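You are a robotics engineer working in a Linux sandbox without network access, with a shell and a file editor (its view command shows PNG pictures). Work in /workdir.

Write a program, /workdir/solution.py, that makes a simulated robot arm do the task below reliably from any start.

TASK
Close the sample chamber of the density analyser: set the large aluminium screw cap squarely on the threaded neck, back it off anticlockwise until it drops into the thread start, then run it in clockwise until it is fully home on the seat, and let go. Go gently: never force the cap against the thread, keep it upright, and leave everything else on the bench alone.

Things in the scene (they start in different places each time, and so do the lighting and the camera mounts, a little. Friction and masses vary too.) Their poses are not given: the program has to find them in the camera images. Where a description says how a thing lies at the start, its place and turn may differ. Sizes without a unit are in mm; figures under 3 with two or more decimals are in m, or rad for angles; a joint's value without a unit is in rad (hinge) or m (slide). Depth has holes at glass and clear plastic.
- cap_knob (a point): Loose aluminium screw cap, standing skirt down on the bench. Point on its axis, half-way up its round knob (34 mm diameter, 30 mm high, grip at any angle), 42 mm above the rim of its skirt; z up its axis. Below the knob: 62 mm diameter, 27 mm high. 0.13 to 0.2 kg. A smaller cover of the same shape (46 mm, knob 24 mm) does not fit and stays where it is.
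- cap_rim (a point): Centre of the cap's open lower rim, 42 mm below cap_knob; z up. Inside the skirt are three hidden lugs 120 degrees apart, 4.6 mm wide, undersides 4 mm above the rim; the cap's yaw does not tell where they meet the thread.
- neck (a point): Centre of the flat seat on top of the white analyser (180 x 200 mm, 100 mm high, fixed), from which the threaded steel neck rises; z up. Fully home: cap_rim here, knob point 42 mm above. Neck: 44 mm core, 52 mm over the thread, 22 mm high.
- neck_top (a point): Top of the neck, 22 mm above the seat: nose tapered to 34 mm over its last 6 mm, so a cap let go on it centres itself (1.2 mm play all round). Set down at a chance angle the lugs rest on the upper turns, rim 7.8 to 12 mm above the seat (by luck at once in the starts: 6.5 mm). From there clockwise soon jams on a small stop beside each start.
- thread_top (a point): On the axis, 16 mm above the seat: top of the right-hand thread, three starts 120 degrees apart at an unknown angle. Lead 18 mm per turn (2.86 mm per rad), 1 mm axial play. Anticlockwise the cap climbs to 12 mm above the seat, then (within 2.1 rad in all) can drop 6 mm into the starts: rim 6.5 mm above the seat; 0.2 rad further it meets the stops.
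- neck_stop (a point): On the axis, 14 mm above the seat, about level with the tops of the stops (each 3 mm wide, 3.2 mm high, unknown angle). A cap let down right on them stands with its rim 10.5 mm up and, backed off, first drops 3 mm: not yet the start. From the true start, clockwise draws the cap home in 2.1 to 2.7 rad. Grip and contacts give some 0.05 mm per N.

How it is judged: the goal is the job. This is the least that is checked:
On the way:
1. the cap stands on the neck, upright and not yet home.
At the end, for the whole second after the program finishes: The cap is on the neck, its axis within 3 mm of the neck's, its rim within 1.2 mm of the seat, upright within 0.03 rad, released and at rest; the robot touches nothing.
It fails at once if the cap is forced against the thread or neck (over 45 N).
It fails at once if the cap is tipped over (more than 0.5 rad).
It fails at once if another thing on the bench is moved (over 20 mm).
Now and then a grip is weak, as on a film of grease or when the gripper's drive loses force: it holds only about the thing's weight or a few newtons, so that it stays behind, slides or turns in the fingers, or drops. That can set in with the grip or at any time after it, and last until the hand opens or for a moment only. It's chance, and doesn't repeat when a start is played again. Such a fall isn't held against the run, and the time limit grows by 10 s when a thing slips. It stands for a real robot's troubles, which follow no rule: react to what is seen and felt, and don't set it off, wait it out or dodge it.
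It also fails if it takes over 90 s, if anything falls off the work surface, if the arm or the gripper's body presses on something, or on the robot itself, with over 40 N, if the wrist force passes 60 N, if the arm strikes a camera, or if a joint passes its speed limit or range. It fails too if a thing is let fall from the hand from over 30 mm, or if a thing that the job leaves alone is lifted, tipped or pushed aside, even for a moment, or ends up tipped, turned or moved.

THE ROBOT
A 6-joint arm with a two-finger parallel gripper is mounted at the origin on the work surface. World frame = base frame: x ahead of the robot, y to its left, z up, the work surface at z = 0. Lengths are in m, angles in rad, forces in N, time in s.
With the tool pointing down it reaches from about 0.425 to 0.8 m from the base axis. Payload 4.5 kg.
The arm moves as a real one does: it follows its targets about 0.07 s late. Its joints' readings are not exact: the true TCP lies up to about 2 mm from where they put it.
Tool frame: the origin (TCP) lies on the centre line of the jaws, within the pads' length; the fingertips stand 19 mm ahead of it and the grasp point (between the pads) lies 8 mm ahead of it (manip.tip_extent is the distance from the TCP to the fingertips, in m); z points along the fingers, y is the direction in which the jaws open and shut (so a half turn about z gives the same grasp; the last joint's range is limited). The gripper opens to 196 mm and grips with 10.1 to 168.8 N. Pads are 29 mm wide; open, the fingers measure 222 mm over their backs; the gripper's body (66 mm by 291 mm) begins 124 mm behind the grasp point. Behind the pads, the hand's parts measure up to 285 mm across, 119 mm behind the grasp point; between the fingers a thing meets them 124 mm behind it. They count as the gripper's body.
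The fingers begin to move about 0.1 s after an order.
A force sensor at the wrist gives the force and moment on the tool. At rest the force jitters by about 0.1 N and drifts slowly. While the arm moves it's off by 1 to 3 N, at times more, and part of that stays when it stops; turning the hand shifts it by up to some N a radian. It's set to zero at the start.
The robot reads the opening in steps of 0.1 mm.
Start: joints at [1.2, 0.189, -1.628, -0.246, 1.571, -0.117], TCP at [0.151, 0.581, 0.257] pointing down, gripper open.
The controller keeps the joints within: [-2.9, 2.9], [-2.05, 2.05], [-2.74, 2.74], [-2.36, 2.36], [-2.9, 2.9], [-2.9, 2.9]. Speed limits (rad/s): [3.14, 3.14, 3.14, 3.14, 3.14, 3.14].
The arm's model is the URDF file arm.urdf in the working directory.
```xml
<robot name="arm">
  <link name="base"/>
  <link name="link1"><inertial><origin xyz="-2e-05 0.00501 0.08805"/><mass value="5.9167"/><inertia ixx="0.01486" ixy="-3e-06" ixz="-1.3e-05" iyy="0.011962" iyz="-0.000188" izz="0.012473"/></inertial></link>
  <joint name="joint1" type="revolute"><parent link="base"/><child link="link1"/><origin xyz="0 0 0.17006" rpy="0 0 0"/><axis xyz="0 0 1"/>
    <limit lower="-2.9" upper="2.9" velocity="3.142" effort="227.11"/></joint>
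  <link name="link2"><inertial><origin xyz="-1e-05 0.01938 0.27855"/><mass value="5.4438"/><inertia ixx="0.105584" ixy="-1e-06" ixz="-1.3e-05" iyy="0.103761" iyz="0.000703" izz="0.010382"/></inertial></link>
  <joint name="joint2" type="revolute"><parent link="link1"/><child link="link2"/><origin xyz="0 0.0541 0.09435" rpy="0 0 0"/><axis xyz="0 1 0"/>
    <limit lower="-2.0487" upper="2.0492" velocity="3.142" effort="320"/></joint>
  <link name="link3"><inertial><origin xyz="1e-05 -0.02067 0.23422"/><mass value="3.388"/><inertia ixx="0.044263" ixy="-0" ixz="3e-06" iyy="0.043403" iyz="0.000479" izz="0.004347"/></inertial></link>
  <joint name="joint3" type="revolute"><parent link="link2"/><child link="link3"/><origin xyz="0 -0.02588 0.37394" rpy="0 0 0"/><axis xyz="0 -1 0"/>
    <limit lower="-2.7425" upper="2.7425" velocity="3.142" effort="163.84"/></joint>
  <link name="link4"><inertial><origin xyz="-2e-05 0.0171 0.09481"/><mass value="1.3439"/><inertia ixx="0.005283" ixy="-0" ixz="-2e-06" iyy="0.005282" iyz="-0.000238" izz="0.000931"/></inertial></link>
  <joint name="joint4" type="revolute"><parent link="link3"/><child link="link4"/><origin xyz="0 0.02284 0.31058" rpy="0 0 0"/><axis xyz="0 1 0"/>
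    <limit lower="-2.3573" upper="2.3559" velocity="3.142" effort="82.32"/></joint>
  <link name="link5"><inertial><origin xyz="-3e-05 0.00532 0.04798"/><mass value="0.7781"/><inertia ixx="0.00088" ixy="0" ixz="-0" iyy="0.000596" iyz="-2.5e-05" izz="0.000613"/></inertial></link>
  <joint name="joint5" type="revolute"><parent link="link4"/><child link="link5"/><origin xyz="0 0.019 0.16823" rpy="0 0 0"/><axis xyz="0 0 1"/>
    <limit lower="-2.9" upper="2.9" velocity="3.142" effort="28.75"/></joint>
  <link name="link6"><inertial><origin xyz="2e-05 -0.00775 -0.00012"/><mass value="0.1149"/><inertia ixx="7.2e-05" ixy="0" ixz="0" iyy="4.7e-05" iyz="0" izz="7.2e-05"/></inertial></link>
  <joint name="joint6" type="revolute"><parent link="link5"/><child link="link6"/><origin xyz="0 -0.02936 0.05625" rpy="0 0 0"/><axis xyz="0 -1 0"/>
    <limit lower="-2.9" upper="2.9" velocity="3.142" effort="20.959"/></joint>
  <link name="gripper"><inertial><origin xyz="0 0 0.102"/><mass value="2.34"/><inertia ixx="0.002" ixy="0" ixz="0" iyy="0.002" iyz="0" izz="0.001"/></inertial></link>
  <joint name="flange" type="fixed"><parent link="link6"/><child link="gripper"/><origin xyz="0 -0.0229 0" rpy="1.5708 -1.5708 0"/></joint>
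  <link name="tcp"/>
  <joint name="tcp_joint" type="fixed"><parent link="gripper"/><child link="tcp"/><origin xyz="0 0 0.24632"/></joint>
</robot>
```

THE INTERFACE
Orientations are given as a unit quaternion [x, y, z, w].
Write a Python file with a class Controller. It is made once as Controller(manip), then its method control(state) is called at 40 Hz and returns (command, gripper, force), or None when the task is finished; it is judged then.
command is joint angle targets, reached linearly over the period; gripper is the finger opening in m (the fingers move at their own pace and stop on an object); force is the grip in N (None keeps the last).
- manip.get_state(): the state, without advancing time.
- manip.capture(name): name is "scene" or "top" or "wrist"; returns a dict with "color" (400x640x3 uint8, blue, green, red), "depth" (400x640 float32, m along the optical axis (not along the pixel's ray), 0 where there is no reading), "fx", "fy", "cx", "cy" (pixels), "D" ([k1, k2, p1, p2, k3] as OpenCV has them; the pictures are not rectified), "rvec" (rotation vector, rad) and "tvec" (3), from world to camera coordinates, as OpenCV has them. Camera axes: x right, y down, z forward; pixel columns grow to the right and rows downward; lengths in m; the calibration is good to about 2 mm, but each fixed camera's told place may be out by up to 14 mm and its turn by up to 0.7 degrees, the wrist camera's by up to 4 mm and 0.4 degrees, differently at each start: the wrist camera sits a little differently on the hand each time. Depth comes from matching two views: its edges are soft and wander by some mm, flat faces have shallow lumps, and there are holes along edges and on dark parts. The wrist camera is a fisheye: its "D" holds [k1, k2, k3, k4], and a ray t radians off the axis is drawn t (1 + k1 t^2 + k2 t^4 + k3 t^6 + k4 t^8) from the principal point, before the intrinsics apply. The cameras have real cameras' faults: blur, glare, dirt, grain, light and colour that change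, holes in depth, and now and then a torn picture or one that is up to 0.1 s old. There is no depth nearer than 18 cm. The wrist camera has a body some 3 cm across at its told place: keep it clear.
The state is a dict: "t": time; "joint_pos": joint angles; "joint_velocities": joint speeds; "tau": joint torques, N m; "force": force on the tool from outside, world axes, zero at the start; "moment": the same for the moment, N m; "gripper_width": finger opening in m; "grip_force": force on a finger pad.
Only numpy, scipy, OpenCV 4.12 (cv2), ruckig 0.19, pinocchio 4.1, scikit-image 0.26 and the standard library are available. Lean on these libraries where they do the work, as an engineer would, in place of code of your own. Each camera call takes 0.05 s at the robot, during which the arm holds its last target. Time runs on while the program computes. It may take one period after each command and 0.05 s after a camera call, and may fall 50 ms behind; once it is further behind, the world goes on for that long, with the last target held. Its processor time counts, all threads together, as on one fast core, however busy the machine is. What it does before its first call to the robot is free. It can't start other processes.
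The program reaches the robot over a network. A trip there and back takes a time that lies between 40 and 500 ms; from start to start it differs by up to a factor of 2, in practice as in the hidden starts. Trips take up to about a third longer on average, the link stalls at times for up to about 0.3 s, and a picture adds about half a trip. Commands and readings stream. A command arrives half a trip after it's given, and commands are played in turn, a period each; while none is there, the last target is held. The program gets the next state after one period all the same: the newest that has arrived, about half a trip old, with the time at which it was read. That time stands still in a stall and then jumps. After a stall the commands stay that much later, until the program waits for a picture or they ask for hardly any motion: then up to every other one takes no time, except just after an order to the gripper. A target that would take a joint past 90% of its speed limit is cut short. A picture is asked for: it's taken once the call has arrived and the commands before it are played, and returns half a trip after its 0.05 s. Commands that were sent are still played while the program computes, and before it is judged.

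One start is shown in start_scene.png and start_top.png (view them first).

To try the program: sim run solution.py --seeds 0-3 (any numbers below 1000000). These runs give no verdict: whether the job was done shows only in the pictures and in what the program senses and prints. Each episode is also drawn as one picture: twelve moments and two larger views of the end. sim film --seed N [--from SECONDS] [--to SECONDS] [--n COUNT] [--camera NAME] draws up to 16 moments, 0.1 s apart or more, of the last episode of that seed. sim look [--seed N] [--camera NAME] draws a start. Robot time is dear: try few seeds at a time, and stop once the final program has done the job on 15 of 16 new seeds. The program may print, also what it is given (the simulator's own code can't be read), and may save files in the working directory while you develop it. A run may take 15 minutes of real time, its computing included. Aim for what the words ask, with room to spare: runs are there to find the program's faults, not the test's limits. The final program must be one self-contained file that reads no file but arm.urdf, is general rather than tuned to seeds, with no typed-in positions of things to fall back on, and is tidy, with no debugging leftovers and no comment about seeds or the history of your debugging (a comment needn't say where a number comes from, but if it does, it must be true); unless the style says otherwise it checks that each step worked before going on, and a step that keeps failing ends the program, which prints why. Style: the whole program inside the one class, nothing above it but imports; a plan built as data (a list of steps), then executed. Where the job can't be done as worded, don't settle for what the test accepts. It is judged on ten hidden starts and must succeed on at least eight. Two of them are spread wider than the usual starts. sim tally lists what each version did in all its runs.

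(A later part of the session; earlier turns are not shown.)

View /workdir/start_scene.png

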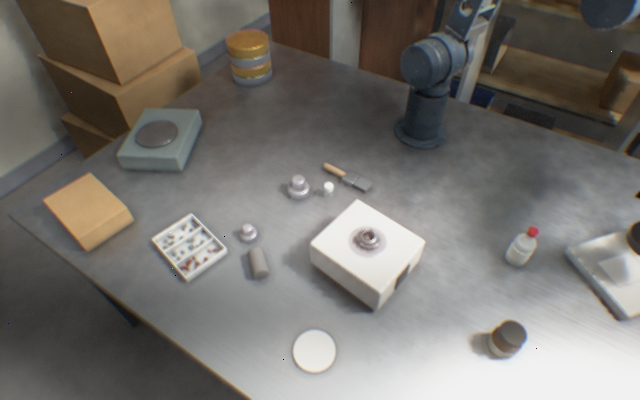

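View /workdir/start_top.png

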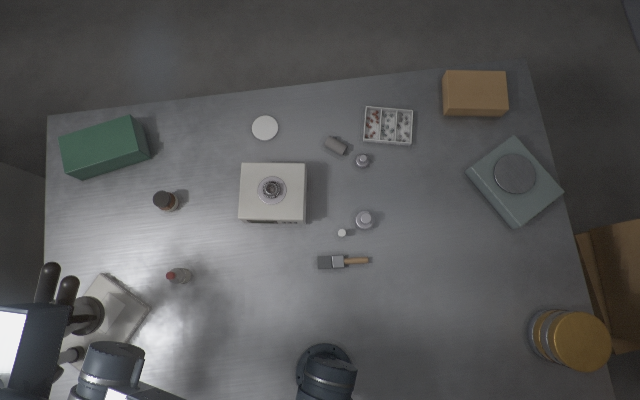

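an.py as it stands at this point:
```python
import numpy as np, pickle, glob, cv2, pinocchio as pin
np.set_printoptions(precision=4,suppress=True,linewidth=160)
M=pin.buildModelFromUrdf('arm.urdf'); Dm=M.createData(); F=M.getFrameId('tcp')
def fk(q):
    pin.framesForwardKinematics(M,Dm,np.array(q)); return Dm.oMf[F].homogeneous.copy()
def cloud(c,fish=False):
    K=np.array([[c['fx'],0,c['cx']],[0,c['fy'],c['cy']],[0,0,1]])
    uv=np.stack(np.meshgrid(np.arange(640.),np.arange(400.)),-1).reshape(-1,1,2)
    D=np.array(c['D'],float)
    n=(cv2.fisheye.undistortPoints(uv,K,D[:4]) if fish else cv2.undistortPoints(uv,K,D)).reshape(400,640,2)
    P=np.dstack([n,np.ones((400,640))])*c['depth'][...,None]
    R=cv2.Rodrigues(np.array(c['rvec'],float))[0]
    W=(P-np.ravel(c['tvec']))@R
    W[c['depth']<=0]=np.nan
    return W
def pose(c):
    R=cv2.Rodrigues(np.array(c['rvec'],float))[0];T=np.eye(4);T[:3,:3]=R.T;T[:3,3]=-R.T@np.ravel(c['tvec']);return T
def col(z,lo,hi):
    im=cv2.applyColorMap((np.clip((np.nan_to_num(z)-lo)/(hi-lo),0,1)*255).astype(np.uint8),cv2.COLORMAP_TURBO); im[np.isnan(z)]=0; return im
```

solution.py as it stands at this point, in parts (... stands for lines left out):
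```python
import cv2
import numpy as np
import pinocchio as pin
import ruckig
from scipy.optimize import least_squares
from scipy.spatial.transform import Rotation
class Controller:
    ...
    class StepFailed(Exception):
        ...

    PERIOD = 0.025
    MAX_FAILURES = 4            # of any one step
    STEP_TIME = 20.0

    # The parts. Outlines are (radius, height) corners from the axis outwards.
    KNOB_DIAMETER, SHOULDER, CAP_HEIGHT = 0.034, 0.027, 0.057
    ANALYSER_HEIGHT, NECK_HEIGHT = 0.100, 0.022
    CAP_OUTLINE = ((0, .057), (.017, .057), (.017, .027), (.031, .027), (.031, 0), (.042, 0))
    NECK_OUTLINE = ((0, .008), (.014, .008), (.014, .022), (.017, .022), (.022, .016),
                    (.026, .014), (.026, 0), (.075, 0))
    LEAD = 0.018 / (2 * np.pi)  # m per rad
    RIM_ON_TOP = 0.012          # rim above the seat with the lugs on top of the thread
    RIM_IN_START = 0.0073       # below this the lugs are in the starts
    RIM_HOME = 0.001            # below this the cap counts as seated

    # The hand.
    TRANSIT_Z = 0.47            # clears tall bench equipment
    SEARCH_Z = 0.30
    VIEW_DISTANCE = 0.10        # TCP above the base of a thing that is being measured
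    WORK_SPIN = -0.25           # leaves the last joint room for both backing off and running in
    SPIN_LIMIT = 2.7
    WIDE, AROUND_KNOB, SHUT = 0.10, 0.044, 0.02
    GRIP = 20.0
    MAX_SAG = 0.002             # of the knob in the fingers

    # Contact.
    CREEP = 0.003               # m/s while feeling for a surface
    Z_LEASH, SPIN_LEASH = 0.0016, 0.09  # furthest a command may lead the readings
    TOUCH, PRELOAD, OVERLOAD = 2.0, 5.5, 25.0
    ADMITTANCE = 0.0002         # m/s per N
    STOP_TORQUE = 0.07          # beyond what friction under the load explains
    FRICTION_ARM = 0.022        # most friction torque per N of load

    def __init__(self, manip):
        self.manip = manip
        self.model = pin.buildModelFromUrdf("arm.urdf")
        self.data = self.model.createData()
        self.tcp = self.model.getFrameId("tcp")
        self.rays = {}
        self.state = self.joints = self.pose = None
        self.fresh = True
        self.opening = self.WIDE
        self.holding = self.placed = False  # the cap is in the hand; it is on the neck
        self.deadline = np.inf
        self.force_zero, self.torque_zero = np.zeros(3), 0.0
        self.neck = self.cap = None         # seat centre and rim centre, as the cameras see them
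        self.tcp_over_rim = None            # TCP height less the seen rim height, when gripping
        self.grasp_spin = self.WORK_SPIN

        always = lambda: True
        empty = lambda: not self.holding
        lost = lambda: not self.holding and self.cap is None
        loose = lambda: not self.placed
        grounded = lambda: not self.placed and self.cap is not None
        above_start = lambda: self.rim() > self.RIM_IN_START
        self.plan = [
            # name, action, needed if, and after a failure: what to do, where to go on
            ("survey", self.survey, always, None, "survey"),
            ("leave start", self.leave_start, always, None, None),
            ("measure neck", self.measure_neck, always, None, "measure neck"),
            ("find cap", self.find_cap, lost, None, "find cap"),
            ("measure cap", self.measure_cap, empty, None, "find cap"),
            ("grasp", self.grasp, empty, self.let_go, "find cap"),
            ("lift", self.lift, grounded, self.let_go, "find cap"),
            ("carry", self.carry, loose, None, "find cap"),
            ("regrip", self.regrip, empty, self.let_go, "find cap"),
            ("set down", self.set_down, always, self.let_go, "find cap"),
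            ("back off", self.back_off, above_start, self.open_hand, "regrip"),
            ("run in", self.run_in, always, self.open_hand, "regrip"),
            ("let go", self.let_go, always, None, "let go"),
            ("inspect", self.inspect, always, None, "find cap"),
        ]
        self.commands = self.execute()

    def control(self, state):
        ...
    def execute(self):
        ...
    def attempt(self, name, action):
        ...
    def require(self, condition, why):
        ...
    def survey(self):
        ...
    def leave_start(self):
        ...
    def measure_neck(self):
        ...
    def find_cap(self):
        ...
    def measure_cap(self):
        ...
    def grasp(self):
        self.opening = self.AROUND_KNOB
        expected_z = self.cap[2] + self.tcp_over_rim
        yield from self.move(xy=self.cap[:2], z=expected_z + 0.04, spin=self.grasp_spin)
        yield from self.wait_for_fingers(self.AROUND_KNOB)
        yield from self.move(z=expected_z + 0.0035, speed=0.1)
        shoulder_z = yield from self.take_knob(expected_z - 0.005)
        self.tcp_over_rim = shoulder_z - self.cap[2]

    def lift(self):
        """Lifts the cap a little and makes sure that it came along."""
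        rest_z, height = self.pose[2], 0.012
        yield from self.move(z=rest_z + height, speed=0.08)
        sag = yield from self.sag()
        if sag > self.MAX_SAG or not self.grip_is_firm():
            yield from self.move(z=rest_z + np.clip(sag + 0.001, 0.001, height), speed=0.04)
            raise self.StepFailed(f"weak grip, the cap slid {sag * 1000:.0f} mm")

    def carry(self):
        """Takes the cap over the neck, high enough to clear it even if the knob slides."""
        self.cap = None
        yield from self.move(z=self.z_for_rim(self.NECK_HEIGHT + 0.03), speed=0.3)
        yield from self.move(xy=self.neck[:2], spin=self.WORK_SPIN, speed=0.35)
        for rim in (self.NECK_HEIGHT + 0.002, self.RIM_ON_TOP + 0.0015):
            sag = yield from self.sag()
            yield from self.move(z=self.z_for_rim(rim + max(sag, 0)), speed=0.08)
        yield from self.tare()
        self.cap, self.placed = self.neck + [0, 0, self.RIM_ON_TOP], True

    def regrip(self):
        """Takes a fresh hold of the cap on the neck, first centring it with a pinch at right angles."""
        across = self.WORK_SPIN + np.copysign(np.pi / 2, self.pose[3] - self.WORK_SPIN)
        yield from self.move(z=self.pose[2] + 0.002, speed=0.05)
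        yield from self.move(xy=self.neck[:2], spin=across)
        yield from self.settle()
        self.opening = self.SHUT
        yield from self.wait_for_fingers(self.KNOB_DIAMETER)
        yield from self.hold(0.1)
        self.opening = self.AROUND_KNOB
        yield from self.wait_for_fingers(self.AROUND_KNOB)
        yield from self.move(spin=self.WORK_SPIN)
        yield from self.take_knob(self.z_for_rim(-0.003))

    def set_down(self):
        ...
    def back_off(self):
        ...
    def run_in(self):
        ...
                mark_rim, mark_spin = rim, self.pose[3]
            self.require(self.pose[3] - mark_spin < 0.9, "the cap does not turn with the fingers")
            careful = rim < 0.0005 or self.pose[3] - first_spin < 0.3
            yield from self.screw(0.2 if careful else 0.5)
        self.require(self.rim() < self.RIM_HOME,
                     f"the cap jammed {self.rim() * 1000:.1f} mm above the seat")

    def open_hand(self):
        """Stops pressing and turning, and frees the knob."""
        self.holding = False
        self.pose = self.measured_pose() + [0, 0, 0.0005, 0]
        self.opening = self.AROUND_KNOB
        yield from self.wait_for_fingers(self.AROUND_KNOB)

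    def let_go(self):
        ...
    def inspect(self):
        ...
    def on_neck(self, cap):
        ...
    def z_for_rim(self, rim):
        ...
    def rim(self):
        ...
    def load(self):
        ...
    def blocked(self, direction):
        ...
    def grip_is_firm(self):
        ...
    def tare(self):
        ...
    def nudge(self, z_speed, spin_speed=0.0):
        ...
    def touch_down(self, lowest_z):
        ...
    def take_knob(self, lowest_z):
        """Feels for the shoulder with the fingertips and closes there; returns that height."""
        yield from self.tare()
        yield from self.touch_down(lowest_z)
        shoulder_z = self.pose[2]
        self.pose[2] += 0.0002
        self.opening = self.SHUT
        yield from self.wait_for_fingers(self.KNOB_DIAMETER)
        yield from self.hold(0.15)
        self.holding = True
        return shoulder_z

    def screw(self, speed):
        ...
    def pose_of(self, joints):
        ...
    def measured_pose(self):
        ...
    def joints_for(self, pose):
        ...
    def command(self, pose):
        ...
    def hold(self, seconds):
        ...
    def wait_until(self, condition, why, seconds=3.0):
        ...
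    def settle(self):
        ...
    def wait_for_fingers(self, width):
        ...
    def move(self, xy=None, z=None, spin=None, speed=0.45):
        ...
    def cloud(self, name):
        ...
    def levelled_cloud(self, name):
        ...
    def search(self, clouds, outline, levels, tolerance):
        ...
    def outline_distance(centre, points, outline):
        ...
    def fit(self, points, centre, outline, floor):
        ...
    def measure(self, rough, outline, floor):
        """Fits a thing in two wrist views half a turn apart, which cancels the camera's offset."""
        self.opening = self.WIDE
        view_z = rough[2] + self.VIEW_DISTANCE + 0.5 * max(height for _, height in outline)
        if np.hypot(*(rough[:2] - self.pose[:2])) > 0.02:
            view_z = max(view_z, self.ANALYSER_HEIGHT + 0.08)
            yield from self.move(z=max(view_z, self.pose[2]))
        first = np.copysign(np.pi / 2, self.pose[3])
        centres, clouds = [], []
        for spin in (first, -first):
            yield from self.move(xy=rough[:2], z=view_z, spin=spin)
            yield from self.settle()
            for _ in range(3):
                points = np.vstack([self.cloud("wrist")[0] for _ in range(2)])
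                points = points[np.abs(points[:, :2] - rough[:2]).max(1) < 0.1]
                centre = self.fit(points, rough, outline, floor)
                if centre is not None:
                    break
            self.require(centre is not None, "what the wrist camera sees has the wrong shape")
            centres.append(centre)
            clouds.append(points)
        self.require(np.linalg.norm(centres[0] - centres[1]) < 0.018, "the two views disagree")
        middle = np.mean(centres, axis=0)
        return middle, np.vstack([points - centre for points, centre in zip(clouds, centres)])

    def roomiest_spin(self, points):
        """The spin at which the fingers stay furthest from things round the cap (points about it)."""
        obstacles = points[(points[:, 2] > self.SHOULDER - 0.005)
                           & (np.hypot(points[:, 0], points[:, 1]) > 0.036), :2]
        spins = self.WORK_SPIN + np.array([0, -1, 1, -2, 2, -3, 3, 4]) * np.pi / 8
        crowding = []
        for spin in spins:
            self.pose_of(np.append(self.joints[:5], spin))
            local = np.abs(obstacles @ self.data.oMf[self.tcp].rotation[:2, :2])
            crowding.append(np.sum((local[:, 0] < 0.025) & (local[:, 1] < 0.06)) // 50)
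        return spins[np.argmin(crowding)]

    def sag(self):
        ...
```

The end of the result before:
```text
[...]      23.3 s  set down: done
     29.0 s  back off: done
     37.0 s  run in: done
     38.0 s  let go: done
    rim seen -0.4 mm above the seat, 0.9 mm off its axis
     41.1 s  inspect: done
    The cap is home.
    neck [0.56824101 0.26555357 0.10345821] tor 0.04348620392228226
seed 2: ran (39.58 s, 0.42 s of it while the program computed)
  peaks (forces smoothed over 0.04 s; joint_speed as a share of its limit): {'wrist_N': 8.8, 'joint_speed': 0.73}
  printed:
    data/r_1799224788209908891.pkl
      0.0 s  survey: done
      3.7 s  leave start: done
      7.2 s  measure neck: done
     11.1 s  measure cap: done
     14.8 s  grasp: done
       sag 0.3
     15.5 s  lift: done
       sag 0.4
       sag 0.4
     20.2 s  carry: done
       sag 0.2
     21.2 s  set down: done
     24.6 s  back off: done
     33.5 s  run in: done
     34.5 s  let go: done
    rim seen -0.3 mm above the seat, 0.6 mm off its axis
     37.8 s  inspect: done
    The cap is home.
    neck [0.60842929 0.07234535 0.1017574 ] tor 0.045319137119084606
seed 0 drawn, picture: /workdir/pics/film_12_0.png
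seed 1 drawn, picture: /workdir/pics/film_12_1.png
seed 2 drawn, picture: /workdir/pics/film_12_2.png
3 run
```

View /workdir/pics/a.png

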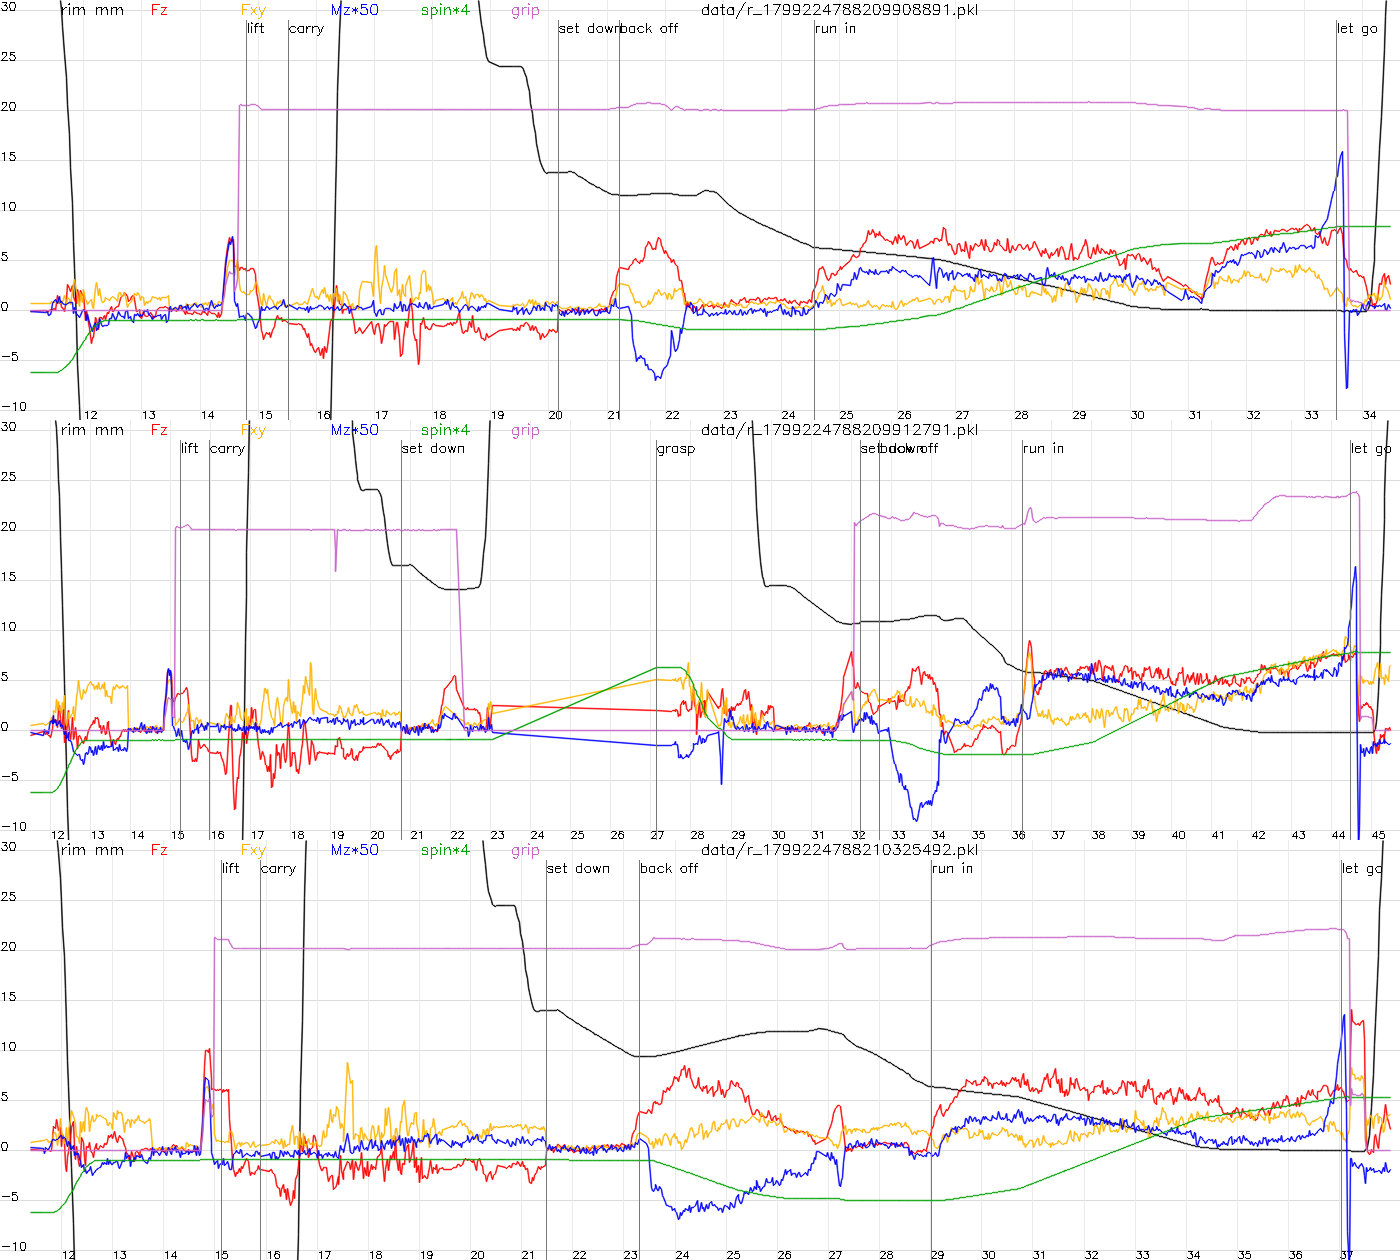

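```bash
cd /workdir; cat > ed.py <<'E'
s=open('solution.py').read()
def sub(a,b,new):
    global s
    i=s.index(a);j=s.index(b,i);s=s[:i]+new+s[j:]
def rep(a,b):
    global s
    assert s.count(a)==1,a;s=s.replace(a,b)
def save(): open('solution.py','w').write(s)
E
python3 - <<'E'
from ed import *
rep("    RIM_IN_START = 0.0073       # below this the lugs are in the starts\n",
    "    RIM_IN_START = 0.0065       # ... with the lugs just dropped into the starts\n")
rep("    ANALYSER_HEIGHT, NECK","    CAP_WEIGHT = 1.6\n    ANALYSER_HEIGHT, NECK")
rep("FRICTION_ARM = 0.022","FRICTION_ARM = 0.025")
rep("        self.deadline = np.inf\n","        self.jammed = False                 # running in has stopped short of the seat\n        self.deadline = np.inf\n")
rep("above_start = lambda: self.rim() > self.RIM_IN_START","above_start = lambda: self.rim() > self.RIM_IN_START + (-0.001 if self.jammed else 0.0003)")
rep('''            ("back off",''','''            ("check hold", self.check_hold, always, self.open_hand, "regrip"),
            ("back off",''')
rep('''        yield from self.move(xy=self.cap[:2], z=expected_z + 0.04, spin=self.grasp_spin)
        yield from self.wait_for_fingers(self.AROUND_KNOB)
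        yield from self.move(z=expected_z + 0.0035, speed=0.1)
''','''        yield from self.move(xy=self.cap[:2], spin=self.grasp_spin)
        yield from self.wait_for_fingers(self.AROUND_KNOB)
        yield from self.move(z=expected_z + 0.0035, speed=0.2)
''')
rep('''        yield from self.move(z=self.pose[2] + 0.002, speed=0.05)
''','''        clear_z = min(self.pose[2] + 0.0015, self.z_for_rim(self.RIM_ON_TOP + 0.003))
        yield from self.move(z=clear_z, speed=0.08)
''')
sub('''        sag = yield from self.sag()
        self.require(sag < self.MAX_SAG''','    def open_hand','''        rim = self.rim() - (yield from self.sag())
        self.require(rim < self.RIM_ON_TOP + 0.0015, f"contact {rim * 1000:.1f} mm up is too high")

    def check_hold(self):
        sag = yield from self.sag()
        self.require(sag < self.MAX_SAG, f"the cap has slid {sag * 1000:.0f} mm in the fingers")

    def back_off(self):
        """Turns anticlockwise, pressing lightly, until the cap drops into the thread starts."""
        peak = mark_rim = self.rim()
        mark_spin = self.pose[3]
        while not self.blocked(-1):
            rim = self.rim()
            peak = max(peak, rim)
            if peak - rim > 0.0009:
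                # Off an edge: turn clear of it and sink. The drop off a stop is only half as deep.
                yield from self.move(spin=self.pose[3] - 0.04)
                yield from self.tare()
                yield from self.touch_down(self.z_for_rim(0.003))
                if peak - self.rim() > 0.0043:
                    return
                peak = rim = self.rim()
            if abs(rim - mark_rim) > 0.0005:
                mark_rim, mark_spin = rim, self.pose[3]
            self.require(mark_spin - self.pose[3] < 0.8, "the cap does not turn with the fingers")
            near_stop = rim < self.RIM_IN_START + 0.001
            near_edge = rim > self.RIM_ON_TOP - 0.001
            yield from self.screw(-0.18 if near_stop else -0.25 if near_edge else -0.45)
        # Only a cap that is already in the starts meets the stops going this way.
        self.require(self.rim() < self.RIM_IN_START + 0.0015, "the cap will not turn back")

    def run_in(self):
        """Turns clockwise, following the lead, until the cap is just snug on the seat."""
        first_spin = mark_spin = self.pose[3]
        mark_rim = self.rim()
        while not self.blocked(+1):
            rim = self.rim()
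            if mark_rim - rim > 0.0005:
                mark_rim, mark_spin = rim, self.pose[3]
            self.require(self.pose[3] - mark_spin < 0.9, "the cap does not turn with the fingers")
            careful = rim < 0.0003 or self.pose[3] - first_spin < 0.25
            yield from self.screw(0.2 if careful else 0.5)
        self.jammed = self.rim() > self.RIM_HOME
        self.require(not self.jammed, f"the cap jammed {self.rim() * 1000:.1f} mm above the seat")

''')
rep("        self.pose = self.measured_pose() + [0, 0, 0.0005, 0]\n","        self.pose[2] = max(self.pose[2], self.measured_pose()[2]) + 0.0005\n")
rep("        self.holding = True\n","        self.holding = True\n        self.force_zero[2] -= self.CAP_WEIGHT\n")
sub('''        first = np.copysign(np.pi / 2, self.pose[3])''','    def roomiest','''        first = np.copysign(np.pi / 2, self.pose[3])
        centre, points = yield from self.look(rough, view_z, first, outline, floor)
        if np.hypot(*(centre - rough)[:2]) > 0.01:
            rough = centre
            centre, points = yield from self.look(rough, view_z, first, outline, floor)
        other, more = yield from self.look(rough, view_z, -first, outline, floor)
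        self.require(np.linalg.norm(centre - other) < 0.018, "the two views disagree")
        return (centre + other) / 2, np.vstack([points - centre, more - other])

    def look(self, rough, z, spin, outline, floor):
        """One wrist view from above the rough place: the fitted centre and the points round it."""
        yield from self.move(xy=rough[:2], z=z, spin=spin)
        yield from self.settle()
        points = np.empty((0, 3))
        for pictures in range(1, 6):
            seen = self.cloud("wrist")[0]
            points = np.vstack([points, seen[np.abs(seen[:, :2] - rough[:2]).max(1) < 0.1]])
            if pictures > 1:
                guess = self.search([points], outline, rough[2] + np.array([-0.005, 0.005]), 0.012)
                centre = self.fit(points, rough if guess is None else guess, outline, floor)
                if centre is not None:
                    return centre, points
        raise self.StepFailed("what the wrist camera sees has the wrong shape")

''')
save()
E
cat > a9.py <<'E'
from an import *
from solution import Controller
class Mn: tip_extent=.019
C=Controller(Mn())
for r in(.36,.38,.4,.42,.8,.82,.84):
    o=[]
    for z in(.045,.15,.2,.24,.3):
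        C.joints=np.array([0,0.189,-1.628,-0.246,1.571,0])
        try:
            for a in np.linspace(0,1,20): C.joints=C.joints_for(np.array([.6+(r-.6)*a,0,.257+(z-.257)*a,0]))
            o.append(C.joints[1:4].round(2))
        except Exception as e:o.append('X')
    print(r,*o)
E
python3 a9.py; cat solution.py devtail.py > dev.py; sim run dev.py --seeds 3-6 | grep -v 'sag\|drawn'; python3 plot.py 4
```

View /workdir/pics/a.png

```text
0.36 X [-0.37 -2.5  -0.56] [-0.46 -2.36 -0.33] [-0.49 -2.24 -0.18] [-0.51 -2.05  0.02]
0.38 [ 0.12 -2.68 -1.23] [-0.29 -2.46 -0.59] [-0.39 -2.33 -0.37] [-0.43 -2.21 -0.22] [-0.45 -2.03 -0.01]
0.4 [ 0.16 -2.62 -1.21] [-0.23 -2.42 -0.62] [-0.32 -2.29 -0.4 ] [-0.36 -2.18 -0.25] [-0.39 -2.   -0.04]
0.42 [ 0.2  -2.56 -1.18] [-0.16 -2.37 -0.64] [-0.25 -2.25 -0.42] [-0.3  -2.14 -0.27] [-0.33 -1.96 -0.06]
0.8 [ 0.92 -1.14 -0.49] [ 0.81 -1.   -0.24] [ 0.78 -0.89 -0.1 ] [ 0.78 -0.77  0.02] [ 0.81 -0.51  0.25]
0.82 [ 0.98 -1.02 -0.43] [ 0.87 -0.88 -0.18] [ 0.85 -0.75 -0.04] [ 0.86 -0.61  0.1 ] [ 0.96 -0.22  0.39]
0.84 [ 1.04 -0.9  -0.36] [ 0.95 -0.73 -0.11] [ 0.94 -0.58  0.05] [ 0.97 -0.4   0.2 ] X
seed 3: ran (20.44 s, 2.18 s of it while the program computed)
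  peaks (forces smoothed over 0.04 s; joint_speed as a share of its limit): {'wrist_N': 7.88, 'joint_speed': 0.73}
  printed:
    data/r_1799224900658154621.pkl
      0.0 s  survey: done
      3.3 s  leave start: done
      6.1 s  measure neck failed: what the wrist camera sees has the wrong shape
      9.5 s  measure neck failed: what the wrist camera sees has the wrong shape
     18.3 s  measure neck failed: what the wrist camera sees has the wrong shape
    Giving up: 'measure neck' failed 4 time(s), for the reasons above.
    neck [0.4365     0.1605     0.10075668] tor None
seed 4: ran (19.35 s, 1.93 s of it while the program computed)
  peaks (forces smoothed over 0.04 s; joint_speed as a share of its limit): {'wrist_N': 10.74, 'joint_speed': 0.73}
  printed:
    data/r_1799224900600803510.pkl
      0.0 s  survey: done
      3.4 s  leave start: done
     13.8 s  measure neck failed: what the wrist camera sees has the wrong shape
     16.9 s  measure neck failed: what the wrist camera sees has the wrong shape
    Giving up: 'measure neck' failed 4 time(s), for the reasons above.
    neck [0.5715     0.1515     0.10004369] tor None
seed 5: ran (26.82 s, 2.24 s of it while the program computed)
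  peaks (forces smoothed over 0.04 s; joint_speed as a share of its limit): {'wrist_N': 5.34, 'joint_speed': 0.73}
  printed:
    data/r_1799224900667092067.pkl
      0.0 s  survey: done
      3.7 s  leave start: done
    Giving up: 'measure neck' failed 4 time(s), for the reasons above.
    neck [0.4965     0.1005     0.10055907] tor None
seed 6: ran (22.77 s, 1.9 s of it while the program computed)
  peaks (forces smoothed over 0.04 s; joint_speed as a share of its limit): {'wrist_N': 10.25, 'joint_speed': 0.73}
  printed:
    data/r_1799224900704994984.pkl
      0.0 s  survey: done
      3.5 s  leave start: done
      6.2 s  measure neck failed: what the wrist camera sees has the wrong shape
     15.3 s  measure neck failed: what the wrist camera sees has the wrong shape
    Giving up: 'measure neck' failed 4 time(s), for the reasons above.
    neck [0.5325     0.1005     0.10085175] tor None
4 run
Traceback (most recent call last):
  File "/workdir/plot.py", line 20, in <module>
    cv2.imwrite('pics/a.png',np.vstack([plot(f,('grasp','lift','carry','set down','back off','run in','let go')) for f in fs]))
                                        ~~~~^^^^^^^^^^^^^^^^^^^^^^^^^^^^^^^^^^^^^^^^^^^^^^^^^^^^^^^^^^^^^^^^^^^^
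  File "/workdir/plot.py", line 6, in plot
    im=np.full((Hh,W,3),255,np.uint8);X=((t-t[0])/(t[-1]-t[0])*(W-40)+30)
                                            ~^^^
IndexError: index 0 is out of bounds for axis 0 with size 0
```

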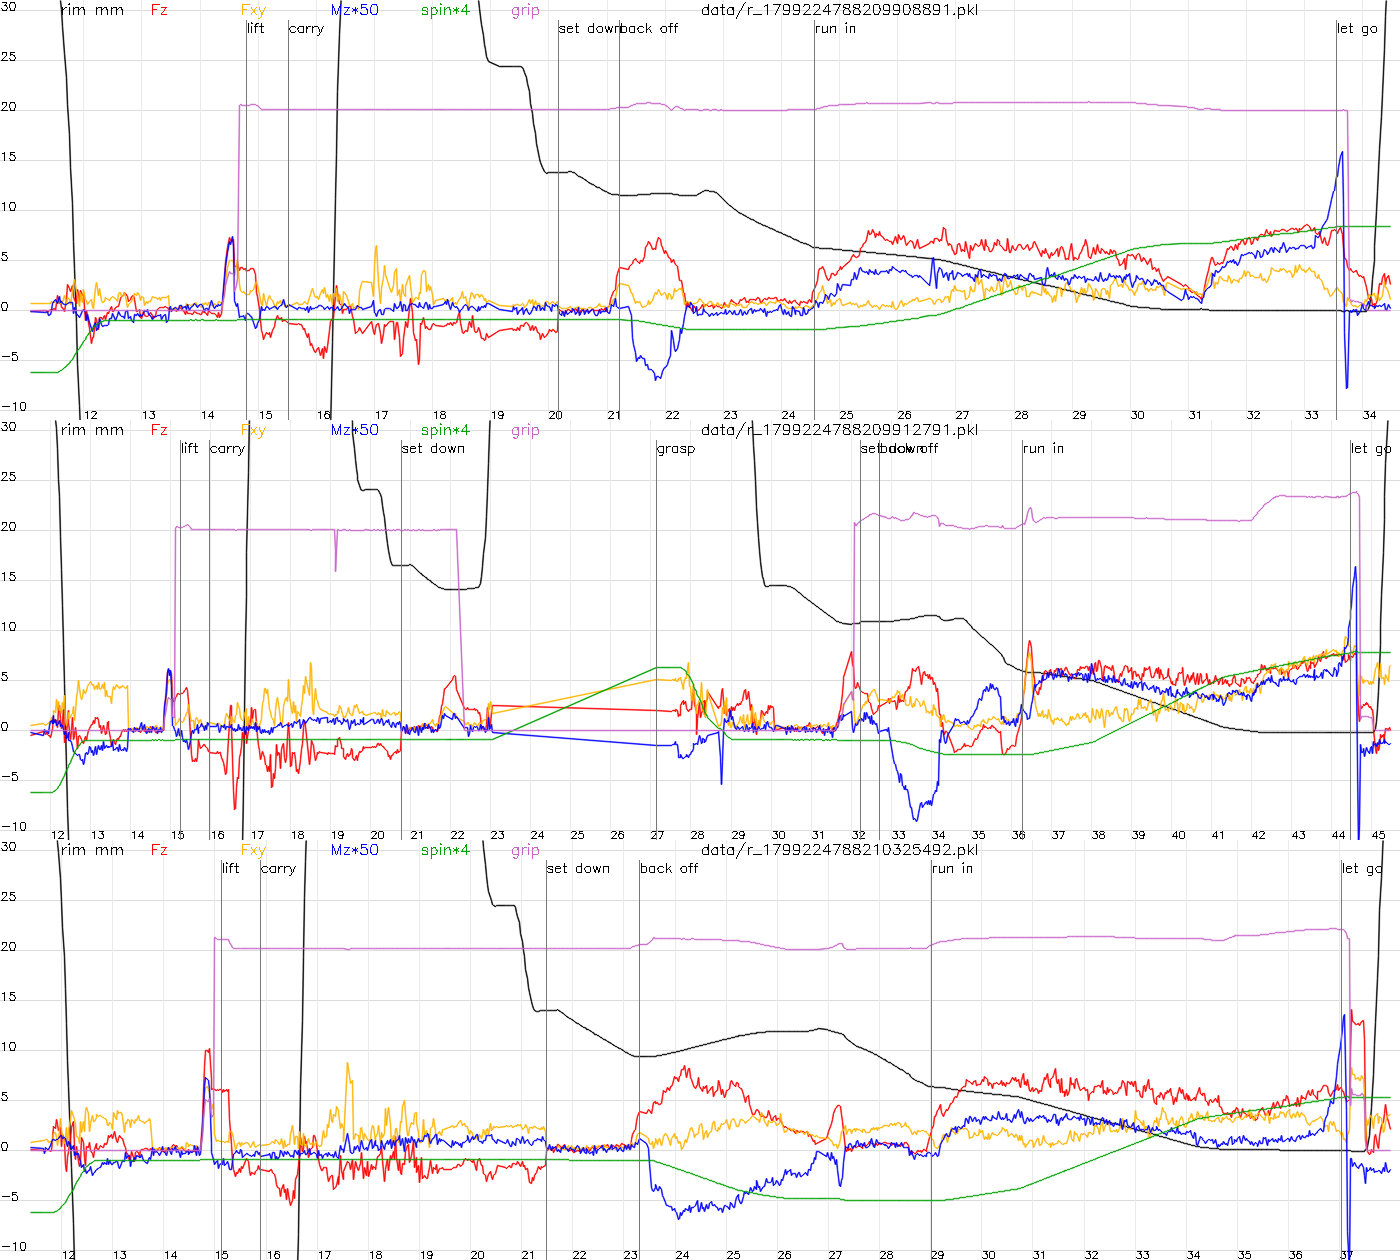

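```bash
cd /workdir; python3 - <<'E'
from ed import *
rep('''            points = np.vstack([points, seen[np.abs(seen[:, :2] - rough[:2]).max(1) < 0.1]])
''','''            near = np.abs(seen - rough).max(1) < 0.075
            points = np.vstack([points, seen[near]])
''')
rep("guess = self.search([points], outline,","guess = self.search([points], outline[:-1] + ((0.042, 0),),")
rep("                guess = self.search([points], outline[:-1] + ((0.042, 0),), rough[2] + np.array([-0.005, 0.005]), 0.012)\n",
"                levels = rough[2] + np.array([-0.005, 0.005])\n                guess = self.search([points], outline[:-1] + ((0.042, 0),), levels, 0.012)\n")
save()
E
cat > off.py <<'E'
from an import *
import sys
from solution import Controller
class Mn:
    tip_extent=.019
    def capture(s,n): return s.c
m=Mn();C=Controller(m);rng=np.random.default_rng(0)
def cl(p,f):
    m.c=p[1];return f(p[0])
for f in sorted(glob.glob('data/r_*'))[int(sys.argv[1]):]:
    log,pics=pickle.load(open(f,'rb'));print(f)
    for p in pics[:2]:
        P=[cl(p,C.levelled_cloud)];o=[]
        for out,lv in((C.NECK_OUTLINE,[.1]),(C.CAP_OUTLINE,[0]),(C.CAP_OUTLINE,[0,.1,.112])):
            b=C.search(P,out,lv,.02);tol=lambda P:next((t for t in np.arange(.002,.02,.0005) if C.search(P,out,lv,t) is not None),np.nan)
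            o+=[b.round(3),'%.1f/%.1f'%(1e3*tol(P),1e3*tol([P[0][np.hypot(*(P[0]-b)[:,:2].T)>.045]]))] if len(sys.argv)>2 else [b.round(3)]
        print('  ',p[0],*o)
    seen=set()
    for p in pics:
        if p[0]!='wrist' or p[3] not in('measure neck','measure cap','inspect'):continue
        key=(p[3],round(p[2]['joint_pos'][5]))
        if key in seen: continue
        seen.add(key);neck=p[3]=='measure neck';t=fk(p[2]['joint_pos'])[:3,3]
        rough=np.array([*t[:2],.1 if p[3]!='measure cap' or t[2]>.22 else 0]);out=C.NECK_OUTLINE if neck else C.CAP_OUTLINE
        P=cl(p,C.cloud)[0];P=P[np.abs(P-rough).max(1)<.075]
        g=C.search([P],out[:-1]+((.042,0),),rough[2]+np.array([-.005,.005]),.012)
        c=C.fit(P,rough if g is None else g,out,-.006 if neck else .016)
        print('  ',key,None if g is None else ((g-rough)*1e3).round(1),None if c is None else ((c-rough)*1e3).round(1))
E
python3 off.py 0 m
```

```text
data/r_1799224350727716500.pkl
   top [0.562 0.272 0.1  ] 3.5/4.5 [ 0.356 -0.284 -0.   ] 5.0/12.5 [ 0.356 -0.284 -0.   ] 5.0/12.5
   scene [0.568 0.26  0.1  ] 2.0/4.0 [ 0.364 -0.296  0.002] 7.5/13.0 [ 0.364 -0.296  0.002] 7.5/13.0
   ('measure neck', -2) [-0.2  3.2  3.5] [-1.3  2.9  3.5]
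   ('measure neck', 2) [-0.   9.   3.5] [0.5 9.5 3.5]
   ('measure cap', 2) [11.9 -3.1  4.8] [10.3 -4.1  3.2]
   ('measure cap', -2) [ 2.9 -6.1  4.8] [ 3.7 -4.8  3.2]
data/r_1799224788209908891.pkl
   top [0.614 0.074 0.1  ] 3.0/5.0 [ 0.574 -0.214  0.003] 4.5/13.0 [ 0.574 -0.214  0.003] 4.5/13.0
   scene [0.598 0.074 0.101] 2.5/4.0 [ 0.56  -0.214  0.003] 6.5/10.5 [ 0.56  -0.214  0.003] 6.5/10.5
   ('measure neck', -2) [11.9 -5.8  1.9] [11.9 -5.   1.9]
   ('measure neck', 2) [9.  3.  1.7] [7.5 3.1 1.8]
   ('measure cap', 2) [-3.   8.9  3.2] [-4.4  7.3  1.5]
   ('measure cap', -2) [-3.  -3.1  2.9] [-3.7 -1.6  1.5]
   ('inspect', 2) [-0.9  4.4  3.6] [-2.   4.2  1.4]
   ('inspect', -2) [ 2.1 -4.7  4. ] [ 2.7 -2.8  1.6]
data/r_1799224788209912791.pkl
   top [0.568 0.035 0.099] 3.5/5.0 [ 0.592 -0.34   0.001] 5.0/14.0 [ 0.592 -0.34   0.001] 5.0/14.0
   scene [0.55  0.029 0.1  ] 2.5/4.5 [ 0.578 -0.346  0.003] 6.5/10.0 [ 0.578 -0.346  0.003] 6.5/10.0
   ('measure neck', -2) [8.8 5.8 3. ] [8.3 6.1 2.9]
   ('measure neck', 2) [ 6.  15.   3.1] [ 6.1 13.4  3. ]
   ('measure cap', 2) [-2.8  9.4  4.5] [-3.7  9.   2.7]
   ('measure cap', -2) [-6.  -0.   4.1] [-6.2  2.5  2.7]
   ('inspect', 2) [-1.2  5.3  4.7] [-1.2  4.   2.6]
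   ('inspect', -2) [ 1.8 -3.8  5. ] [ 1.4 -2.7  2.7]
data/r_1799224788210325492.pkl
   top [0.562 0.272 0.1  ] 3.5/4.5 [ 0.356 -0.284 -0.   ] 5.0/12.5 [ 0.356 -0.284 -0.   ] 5.0/12.5
   scene [0.568 0.26  0.1  ] 2.0/4.0 [ 0.364 -0.296  0.002] 7.5/13.0 [ 0.364 -0.296  0.002] 7.5/13.0
   ('measure neck', -2) [-0.2  3.2  3.5] [-1.3  2.9  3.5]
   ('measure neck', 2) [-0.   9.   3.5] [0.5 9.5 3.5]
   ('measure cap', 2) [11.9 -3.1  4.8] [10.3 -4.1  3.2]
   ('measure cap', -2) [ 2.9 -6.1  4.8] [ 3.7 -4.8  3.2]
   ('inspect', 2) [0.4 6.  5.5] [0.8 3.8 3.1]
   ('inspect', -2) [ 0.3 -3.   5.2] [-1.4 -2.4  3.1]
data/r_1799224900600803510.pkl
   top [0.574 0.155 0.1  ] 3.5/5.0 [ 0.488 -0.343  0.002] 5.0/13.5 [ 0.488 -0.343  0.002] 5.0/13.5
   scene [0.572 0.151 0.1  ] 2.0/4.0 [ 0.49  -0.346  0.003] 7.0/14.0 [ 0.49  -0.346  0.003] 7.0/14.0
   ('measure neck', -2) [ 2.3  2.8 -1.2] [ 2.8  2.7 -1.1]
   ('measure neck', 2) [ -5.2 -89.1  -6.3] [ -11.  -100.2   -2.1]
data/r_1799224900658154621.pkl
   top [0.442 0.161 0.1  ] 3.5/5.0 [ 0.548 -0.163  0.001] 6.0/12.5 [ 0.548 -0.163  0.001] 6.0/12.5
   scene [0.436 0.161 0.101] 2.0/4.0 [ 0.542 -0.16   0.003] 5.5/11.0 [ 0.542 -0.16   0.003] 5.5/11.0
   ('measure neck', -2) [ 2.8 -3.1  3.9] [ 4.  -2.7  4. ]
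   ('measure neck', 2) [  3.2 -88.8  -1.3] [   9.1 -100.2    2.8]
data/r_1799224900667092067.pkl
   top [0.494 0.104 0.1  ] 3.0/5.0 [ 0.473 -0.202  0.001] 6.0/13.0 [ 0.473 -0.202  0.001] 6.0/13.0
   scene [0.496 0.101 0.101] 2.0/4.0 [ 0.476 -0.205  0.005] 7.0/11.0 [ 0.476 -0.205  0.005] 7.0/11.0
   ('measure neck', -2) [-0.2  8.8  1.2] [-1.1  7.9  1.3]
   ('measure neck', 2) [-35.3 -89.1  -3.8] [ -36.6 -100.2    0.4]
data/r_1799224900704994984.pkl
   top [0.526 0.107 0.099] 3.0/5.0 [ 0.524 -0.214  0.001] 4.5/13.5 [ 0.524 -0.214  0.001] 4.5/13.5
   scene [0.532 0.101 0.101] 2.0/4.0 [ 0.532 -0.223  0.003] 7.0/10.5 [ 0.532 -0.223  0.003] 7.0/10.5
   ('measure neck', -2) [ 2.9 -0.2  6. ] [ 1.8 -0.3  6.1]
   ('measure neck', 2) [ 13.9 -89.    0.8] [  14.  -100.1    5. ]
```

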